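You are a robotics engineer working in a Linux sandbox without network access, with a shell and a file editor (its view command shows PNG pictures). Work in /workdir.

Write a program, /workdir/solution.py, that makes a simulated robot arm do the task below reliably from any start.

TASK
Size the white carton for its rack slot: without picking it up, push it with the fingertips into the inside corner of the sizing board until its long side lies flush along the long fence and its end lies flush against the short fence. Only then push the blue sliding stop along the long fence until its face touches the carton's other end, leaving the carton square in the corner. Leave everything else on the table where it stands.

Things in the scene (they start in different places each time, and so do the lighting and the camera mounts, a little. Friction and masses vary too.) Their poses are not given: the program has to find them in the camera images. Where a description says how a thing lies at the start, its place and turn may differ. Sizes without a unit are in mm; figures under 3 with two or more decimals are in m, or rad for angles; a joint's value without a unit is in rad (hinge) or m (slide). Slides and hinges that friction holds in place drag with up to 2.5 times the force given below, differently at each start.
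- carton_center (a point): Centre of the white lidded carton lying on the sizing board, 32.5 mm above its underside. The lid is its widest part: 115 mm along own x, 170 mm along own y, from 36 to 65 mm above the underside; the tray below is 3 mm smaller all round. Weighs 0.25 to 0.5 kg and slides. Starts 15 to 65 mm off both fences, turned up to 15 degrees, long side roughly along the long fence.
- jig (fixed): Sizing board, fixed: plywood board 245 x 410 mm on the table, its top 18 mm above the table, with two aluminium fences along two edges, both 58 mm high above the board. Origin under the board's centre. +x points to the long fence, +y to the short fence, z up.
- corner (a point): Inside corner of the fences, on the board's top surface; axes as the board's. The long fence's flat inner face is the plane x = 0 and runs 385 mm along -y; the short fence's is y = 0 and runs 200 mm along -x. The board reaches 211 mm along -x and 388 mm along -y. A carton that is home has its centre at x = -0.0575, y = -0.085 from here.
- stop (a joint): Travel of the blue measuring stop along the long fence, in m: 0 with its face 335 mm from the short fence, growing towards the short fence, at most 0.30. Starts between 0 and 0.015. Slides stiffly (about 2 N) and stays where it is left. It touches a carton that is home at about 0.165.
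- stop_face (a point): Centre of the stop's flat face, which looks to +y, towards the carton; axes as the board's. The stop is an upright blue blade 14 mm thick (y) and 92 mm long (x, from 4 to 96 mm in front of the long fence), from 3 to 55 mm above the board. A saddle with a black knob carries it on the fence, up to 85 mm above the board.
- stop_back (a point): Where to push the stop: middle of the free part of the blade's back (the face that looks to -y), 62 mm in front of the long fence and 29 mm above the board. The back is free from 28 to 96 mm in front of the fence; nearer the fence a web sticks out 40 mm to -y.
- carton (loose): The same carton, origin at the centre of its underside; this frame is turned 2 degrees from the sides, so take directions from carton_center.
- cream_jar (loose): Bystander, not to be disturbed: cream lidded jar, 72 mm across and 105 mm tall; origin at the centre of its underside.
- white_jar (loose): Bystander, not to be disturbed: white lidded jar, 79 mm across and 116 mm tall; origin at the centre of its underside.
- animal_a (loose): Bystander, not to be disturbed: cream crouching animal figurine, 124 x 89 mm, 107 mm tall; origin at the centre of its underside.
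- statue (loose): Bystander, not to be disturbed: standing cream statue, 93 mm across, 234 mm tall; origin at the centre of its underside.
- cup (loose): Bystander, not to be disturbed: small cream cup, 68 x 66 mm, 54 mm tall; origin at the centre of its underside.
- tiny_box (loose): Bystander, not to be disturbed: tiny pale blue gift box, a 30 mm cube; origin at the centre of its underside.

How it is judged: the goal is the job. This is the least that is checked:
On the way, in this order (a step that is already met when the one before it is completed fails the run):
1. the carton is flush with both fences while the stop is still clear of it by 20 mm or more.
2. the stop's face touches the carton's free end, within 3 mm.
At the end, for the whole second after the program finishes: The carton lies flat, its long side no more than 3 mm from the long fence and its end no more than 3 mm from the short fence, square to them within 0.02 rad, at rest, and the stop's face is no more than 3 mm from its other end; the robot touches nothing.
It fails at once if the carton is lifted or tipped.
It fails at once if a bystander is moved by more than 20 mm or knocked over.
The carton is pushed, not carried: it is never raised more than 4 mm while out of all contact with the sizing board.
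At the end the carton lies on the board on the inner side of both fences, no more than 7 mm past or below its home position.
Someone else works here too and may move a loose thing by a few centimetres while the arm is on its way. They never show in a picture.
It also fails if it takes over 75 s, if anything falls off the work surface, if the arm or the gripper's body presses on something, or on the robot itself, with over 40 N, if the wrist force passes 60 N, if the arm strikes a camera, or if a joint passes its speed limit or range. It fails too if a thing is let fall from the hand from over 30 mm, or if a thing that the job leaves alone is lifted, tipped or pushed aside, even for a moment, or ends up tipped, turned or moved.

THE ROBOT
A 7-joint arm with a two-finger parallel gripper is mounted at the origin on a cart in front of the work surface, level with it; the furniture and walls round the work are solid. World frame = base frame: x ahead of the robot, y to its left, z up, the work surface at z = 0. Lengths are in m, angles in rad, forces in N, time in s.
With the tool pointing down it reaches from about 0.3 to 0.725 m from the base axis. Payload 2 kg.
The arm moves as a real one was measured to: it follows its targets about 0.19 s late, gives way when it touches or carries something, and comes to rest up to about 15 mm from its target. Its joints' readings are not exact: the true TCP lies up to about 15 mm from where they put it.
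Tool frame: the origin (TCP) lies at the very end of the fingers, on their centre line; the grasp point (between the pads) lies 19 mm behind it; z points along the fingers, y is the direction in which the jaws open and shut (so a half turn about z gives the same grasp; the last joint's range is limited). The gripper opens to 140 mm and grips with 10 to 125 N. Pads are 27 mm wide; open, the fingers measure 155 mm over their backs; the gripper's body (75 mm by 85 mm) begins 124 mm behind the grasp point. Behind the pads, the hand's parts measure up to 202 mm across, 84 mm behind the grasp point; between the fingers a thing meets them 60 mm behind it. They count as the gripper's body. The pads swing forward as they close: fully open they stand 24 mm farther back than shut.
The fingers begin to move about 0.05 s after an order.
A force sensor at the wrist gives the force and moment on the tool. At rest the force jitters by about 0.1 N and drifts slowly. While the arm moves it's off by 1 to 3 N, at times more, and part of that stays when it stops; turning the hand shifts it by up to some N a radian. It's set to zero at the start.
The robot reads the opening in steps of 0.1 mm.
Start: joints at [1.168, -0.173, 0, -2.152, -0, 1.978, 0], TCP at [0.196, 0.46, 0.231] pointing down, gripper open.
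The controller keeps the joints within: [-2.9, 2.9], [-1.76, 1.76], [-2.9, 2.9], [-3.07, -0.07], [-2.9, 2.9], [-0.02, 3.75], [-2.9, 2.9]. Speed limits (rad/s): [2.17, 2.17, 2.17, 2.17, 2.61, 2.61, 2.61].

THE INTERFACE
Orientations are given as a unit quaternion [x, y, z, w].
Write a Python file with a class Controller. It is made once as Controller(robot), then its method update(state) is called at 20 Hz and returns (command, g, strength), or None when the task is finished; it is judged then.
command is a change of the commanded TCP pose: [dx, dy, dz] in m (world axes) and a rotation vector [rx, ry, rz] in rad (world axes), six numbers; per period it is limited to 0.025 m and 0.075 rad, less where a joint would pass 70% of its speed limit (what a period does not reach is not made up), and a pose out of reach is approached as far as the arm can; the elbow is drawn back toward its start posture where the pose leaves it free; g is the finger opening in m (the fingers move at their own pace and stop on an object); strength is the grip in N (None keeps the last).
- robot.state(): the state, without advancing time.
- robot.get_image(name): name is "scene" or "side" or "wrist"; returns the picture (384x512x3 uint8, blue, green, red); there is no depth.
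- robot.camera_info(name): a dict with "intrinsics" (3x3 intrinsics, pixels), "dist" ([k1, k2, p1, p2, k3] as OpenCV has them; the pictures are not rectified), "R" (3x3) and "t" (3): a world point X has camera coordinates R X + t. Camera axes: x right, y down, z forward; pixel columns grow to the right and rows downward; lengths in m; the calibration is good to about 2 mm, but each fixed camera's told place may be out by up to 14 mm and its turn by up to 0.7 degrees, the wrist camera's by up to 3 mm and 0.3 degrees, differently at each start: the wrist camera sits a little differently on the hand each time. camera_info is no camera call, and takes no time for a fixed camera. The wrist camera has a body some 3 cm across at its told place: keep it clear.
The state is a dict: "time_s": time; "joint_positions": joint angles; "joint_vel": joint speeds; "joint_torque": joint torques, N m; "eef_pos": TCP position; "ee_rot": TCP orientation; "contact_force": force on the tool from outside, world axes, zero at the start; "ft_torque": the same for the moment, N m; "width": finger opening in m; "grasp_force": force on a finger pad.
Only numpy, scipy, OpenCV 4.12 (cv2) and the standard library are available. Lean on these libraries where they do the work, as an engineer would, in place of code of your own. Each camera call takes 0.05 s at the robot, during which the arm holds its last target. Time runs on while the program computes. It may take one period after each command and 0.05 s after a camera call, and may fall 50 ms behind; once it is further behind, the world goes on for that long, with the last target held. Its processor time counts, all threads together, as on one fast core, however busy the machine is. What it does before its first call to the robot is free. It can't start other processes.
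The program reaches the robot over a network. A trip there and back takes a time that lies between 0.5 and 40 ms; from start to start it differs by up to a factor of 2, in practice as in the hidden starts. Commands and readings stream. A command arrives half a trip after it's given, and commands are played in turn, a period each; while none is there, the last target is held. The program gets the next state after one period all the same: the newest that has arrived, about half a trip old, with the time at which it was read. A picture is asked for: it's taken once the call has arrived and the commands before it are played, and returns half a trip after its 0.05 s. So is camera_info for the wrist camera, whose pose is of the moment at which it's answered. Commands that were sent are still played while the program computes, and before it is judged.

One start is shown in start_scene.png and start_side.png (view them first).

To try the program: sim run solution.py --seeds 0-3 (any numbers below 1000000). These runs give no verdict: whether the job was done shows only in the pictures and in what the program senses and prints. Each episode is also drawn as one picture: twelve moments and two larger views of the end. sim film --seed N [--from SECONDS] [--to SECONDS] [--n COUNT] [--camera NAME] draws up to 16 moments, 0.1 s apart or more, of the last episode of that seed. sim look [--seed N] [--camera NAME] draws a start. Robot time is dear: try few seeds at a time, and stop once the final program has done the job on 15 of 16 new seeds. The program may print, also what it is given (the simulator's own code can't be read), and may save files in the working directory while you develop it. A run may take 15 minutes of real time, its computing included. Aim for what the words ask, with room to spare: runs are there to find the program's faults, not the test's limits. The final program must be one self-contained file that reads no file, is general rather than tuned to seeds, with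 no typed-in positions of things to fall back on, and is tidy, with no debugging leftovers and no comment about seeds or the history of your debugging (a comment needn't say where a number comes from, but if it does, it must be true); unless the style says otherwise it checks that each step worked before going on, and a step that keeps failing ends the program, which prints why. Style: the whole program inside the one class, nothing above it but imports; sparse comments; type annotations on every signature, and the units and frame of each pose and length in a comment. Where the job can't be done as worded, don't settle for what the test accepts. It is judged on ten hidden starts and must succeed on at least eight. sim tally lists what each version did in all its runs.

View /workdir/start_scene.png

View /workdir/start_side.png

```bash
cd /workdir; ls -la; sim --help; sim run --help; sim look --help; sim film --help; nproc; python3 -c "import cv2,scipy,numpy;print(cv2.__version__,scipy.__version__,numpy.__version__)"
```

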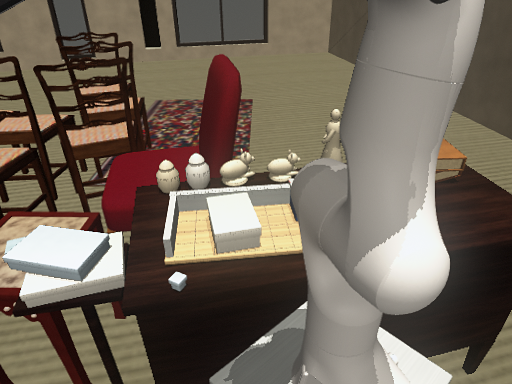

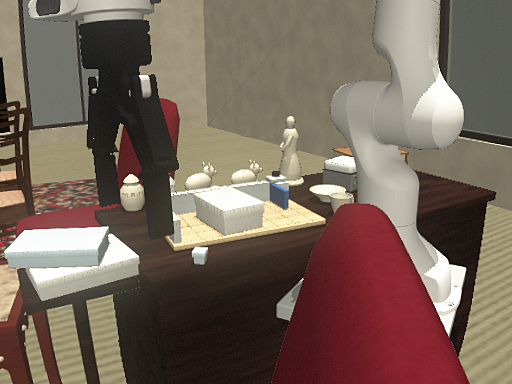

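```text
total 584
drwxr-xr-x  3 agent agent   4096 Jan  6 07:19 .
drwxr-xr-x 23 root  root    4096 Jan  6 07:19 ..
drwxr-xr-x  2 agent agent   4096 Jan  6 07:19 pics
-rw-r--r--  1 agent agent 269297 Jan  1  1970 start_scene.png
-rw-r--r--  1 agent agent 314543 Jan  1  1970 start_side.png
usage: sim [-h] {run,look,film,tally} ...

positional arguments:
  {run,look,film,tally}

options:
  -h, --help            show this help message and exit
usage: sim run [-h] [--seeds SEEDS] [--film] program

positional arguments:
  program

options:
  -h, --help     show this help message and exit
  --seeds SEEDS
  --film
usage: sim look [-h] [--seed SEED] [--camera CAMERA]

options:
  -h, --help       show this help message and exit
  --seed SEED
  --camera CAMERA
usage: sim film [-h] [--seed SEED] [--from START] [--to STOP] [--n N]
                [--camera CAMERA]

options:
  -h, --help       show this help message and exit
  --seed SEED
  --from START
  --to STOP
  --n N
  --camera CAMERA
4
4.12.0 1.16.1 2.3.5
```

```bash
cd /workdir; for s in 0 1 2 3 4 5; do for c in scene side wrist; do sim look --seed $s --camera $c; done; done; ls pics
```

```text
picture: /workdir/pics/look_1.png
picture: /workdir/pics/look_2.png
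picture: /workdir/pics/look_3.png
picture: /workdir/pics/look_4.png
picture: /workdir/pics/look_5.png
picture: /workdir/pics/look_6.png
picture: /workdir/pics/look_7.png
picture: /workdir/pics/look_8.png
picture: /workdir/pics/look_9.png
picture: /workdir/pics/look_10.png
picture: /workdir/pics/look_11.png
picture: /workdir/pics/look_12.png
picture: /workdir/pics/look_13.png
picture: /workdir/pics/look_14.png
picture: /workdir/pics/look_15.png
picture: /workdir/pics/look_16.png
picture: /workdir/pics/look_17.png
picture: /workdir/pics/look_18.png
look_1.png
look_10.png
look_11.png
look_12.png
look_13.png
look_14.png
look_15.png
look_16.png
look_17.png
look_18.png
look_2.png
look_3.png
look_4.png
look_5.png
look_6.png
look_7.png
look_8.png
look_9.png
```

```bash
cd /workdir; python3 -c "
import cv2,numpy as np
I=[cv2.imread(f'pics/look_{i}.png') for i in range(1,19)]
print(I[0].shape)
I=[cv2.resize(i,(512,384)) for i in I]
cv2.imwrite('m1.png',np.vstack([np.hstack(I[3*i:3*i+3]) for i in range(3)]))
cv2.imwrite('m2.png',np.vstack([np.hstack(I[3*i:3*i+3]) for i in range(3,6)]))
"
```

View /workdir/m1.png

View /workdir/m2.png

```text
(384, 512, 3)
```

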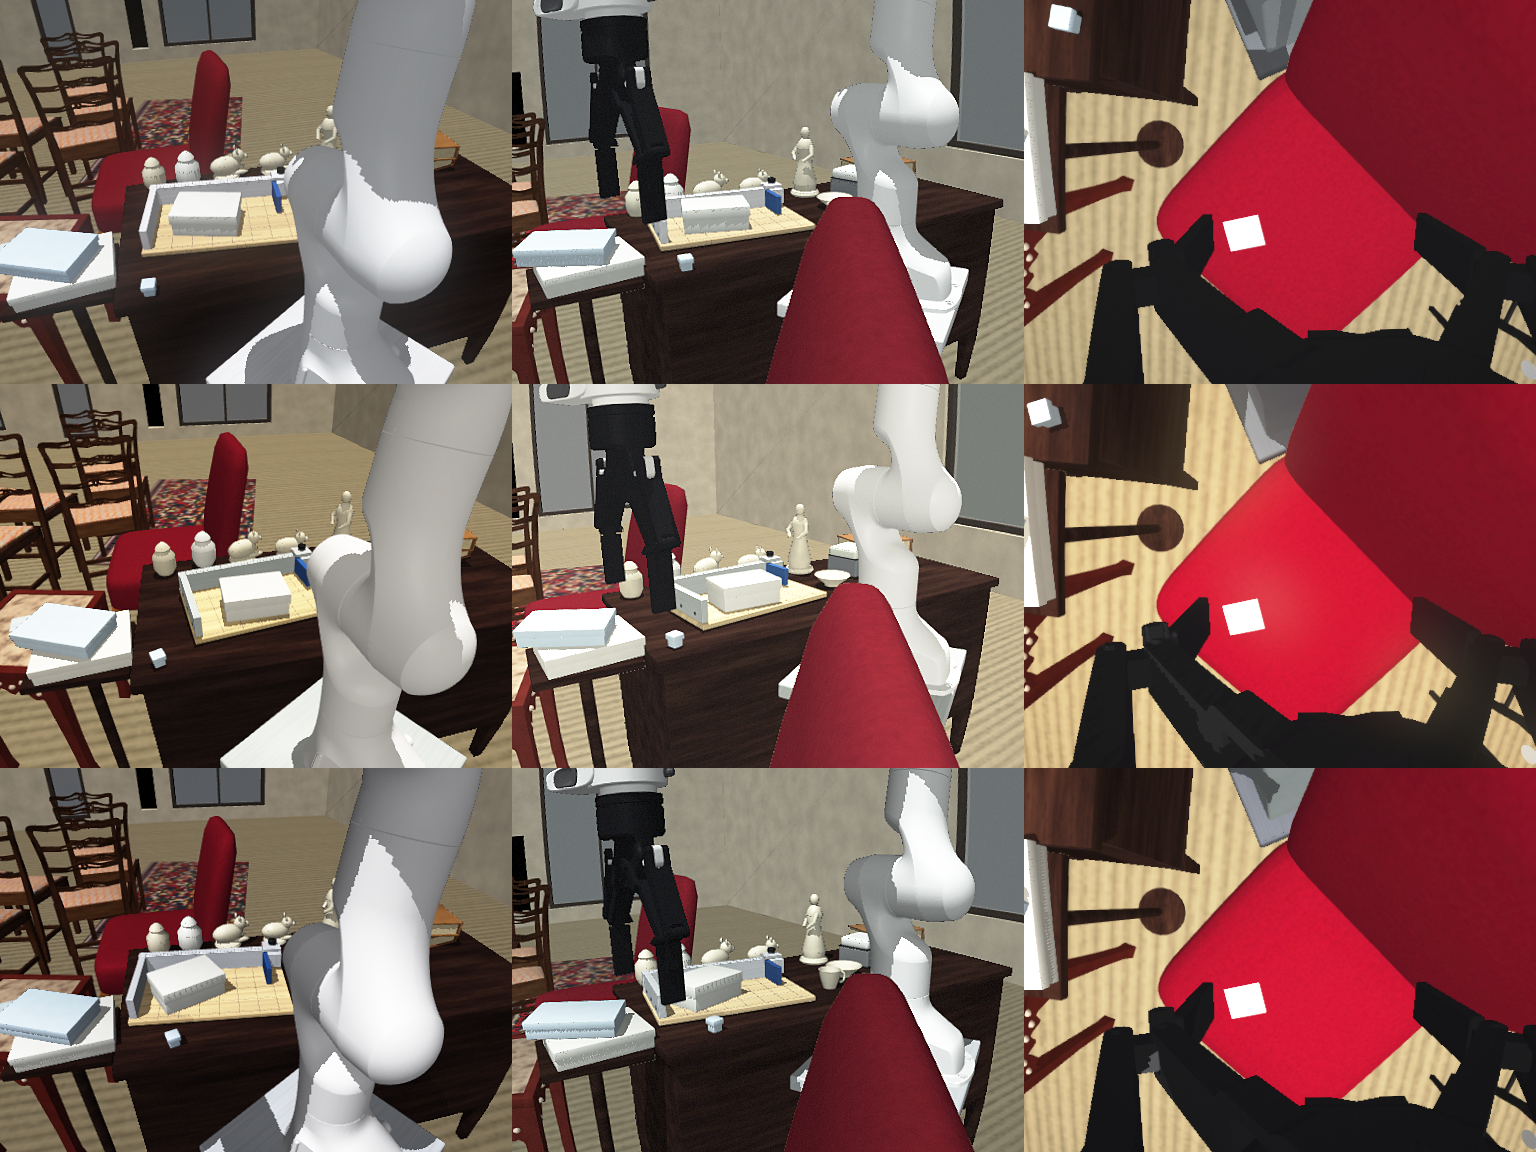

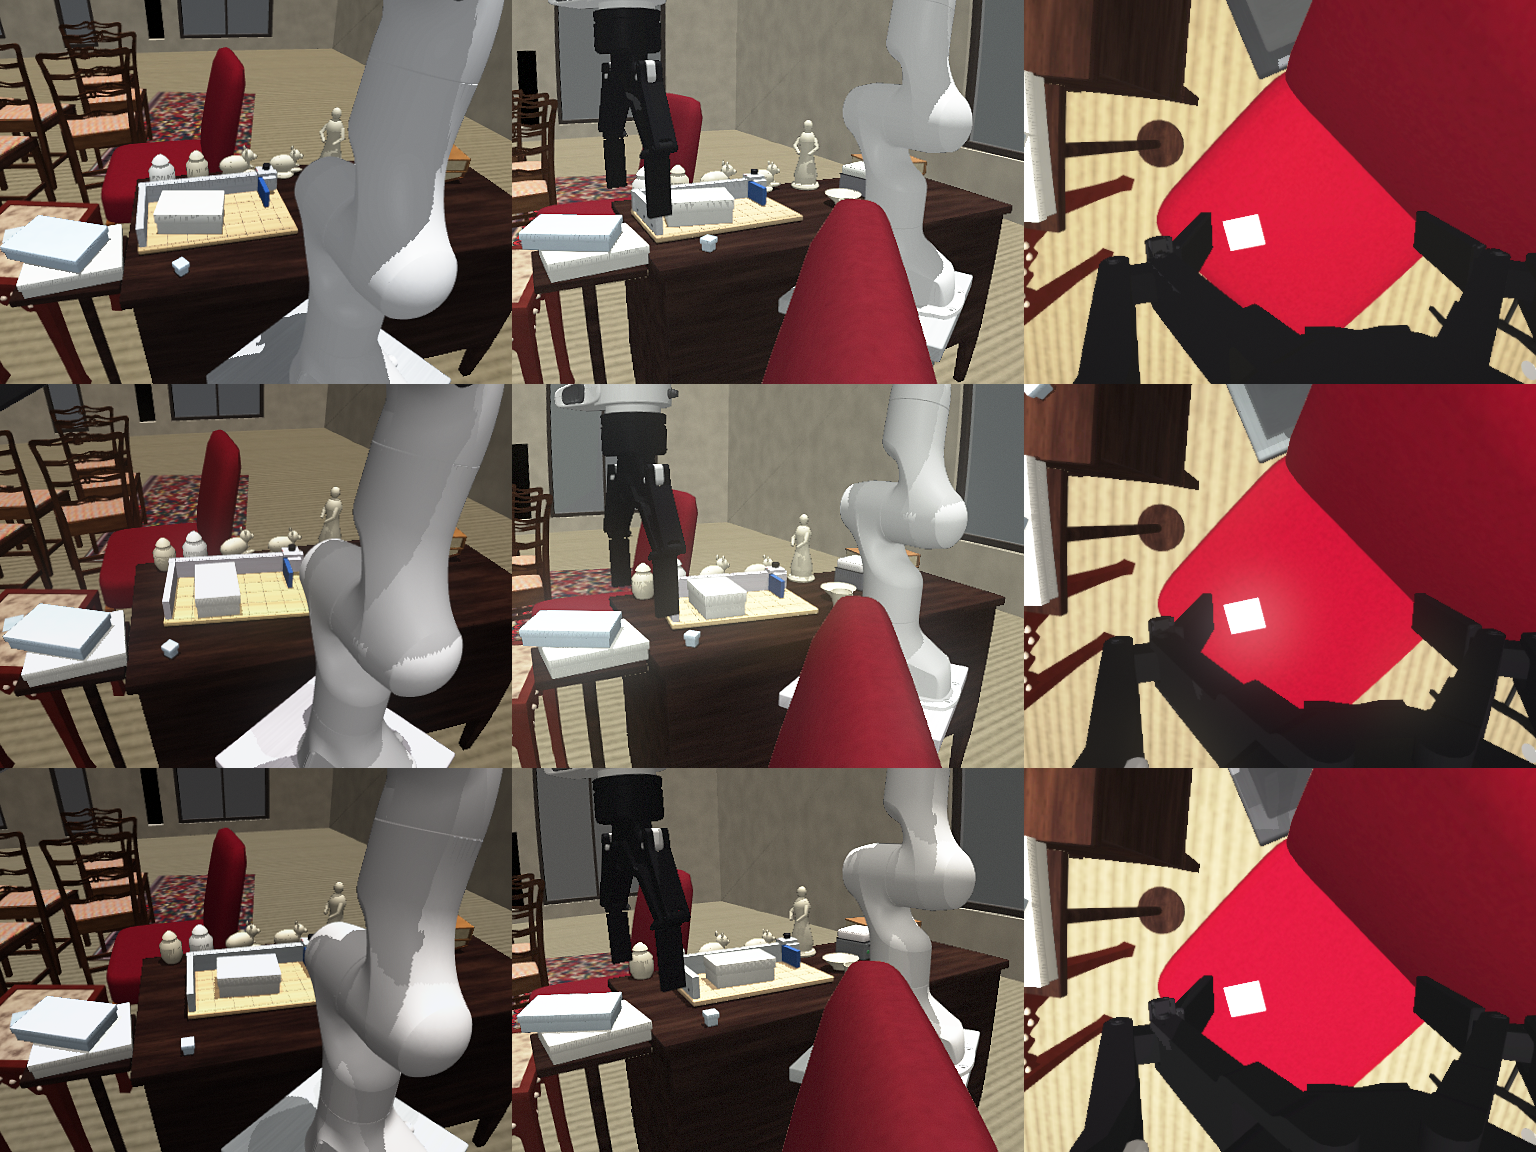

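```bash
cd /workdir; for s in $(seq 6 35); do sim look --seed $s --camera scene; done >/dev/null; python3 -c "
import cv2,numpy as np
I=[cv2.imread(f'pics/look_{i}.png')[130:310,110:350] for i in range(19,49)]
I=[cv2.putText(cv2.resize(i,None,fx=1.3,fy=1.3),str(k+6),(5,20),0,0.7,(0,255,0),2) for k,i in enumerate(I)]
cv2.imwrite('m1.png',np.vstack([np.hstack(I[5*i:5*i+5]) for i in range(6)]))
"; sim tally
```

View /workdir/m1.png

```text
no runs yet
```

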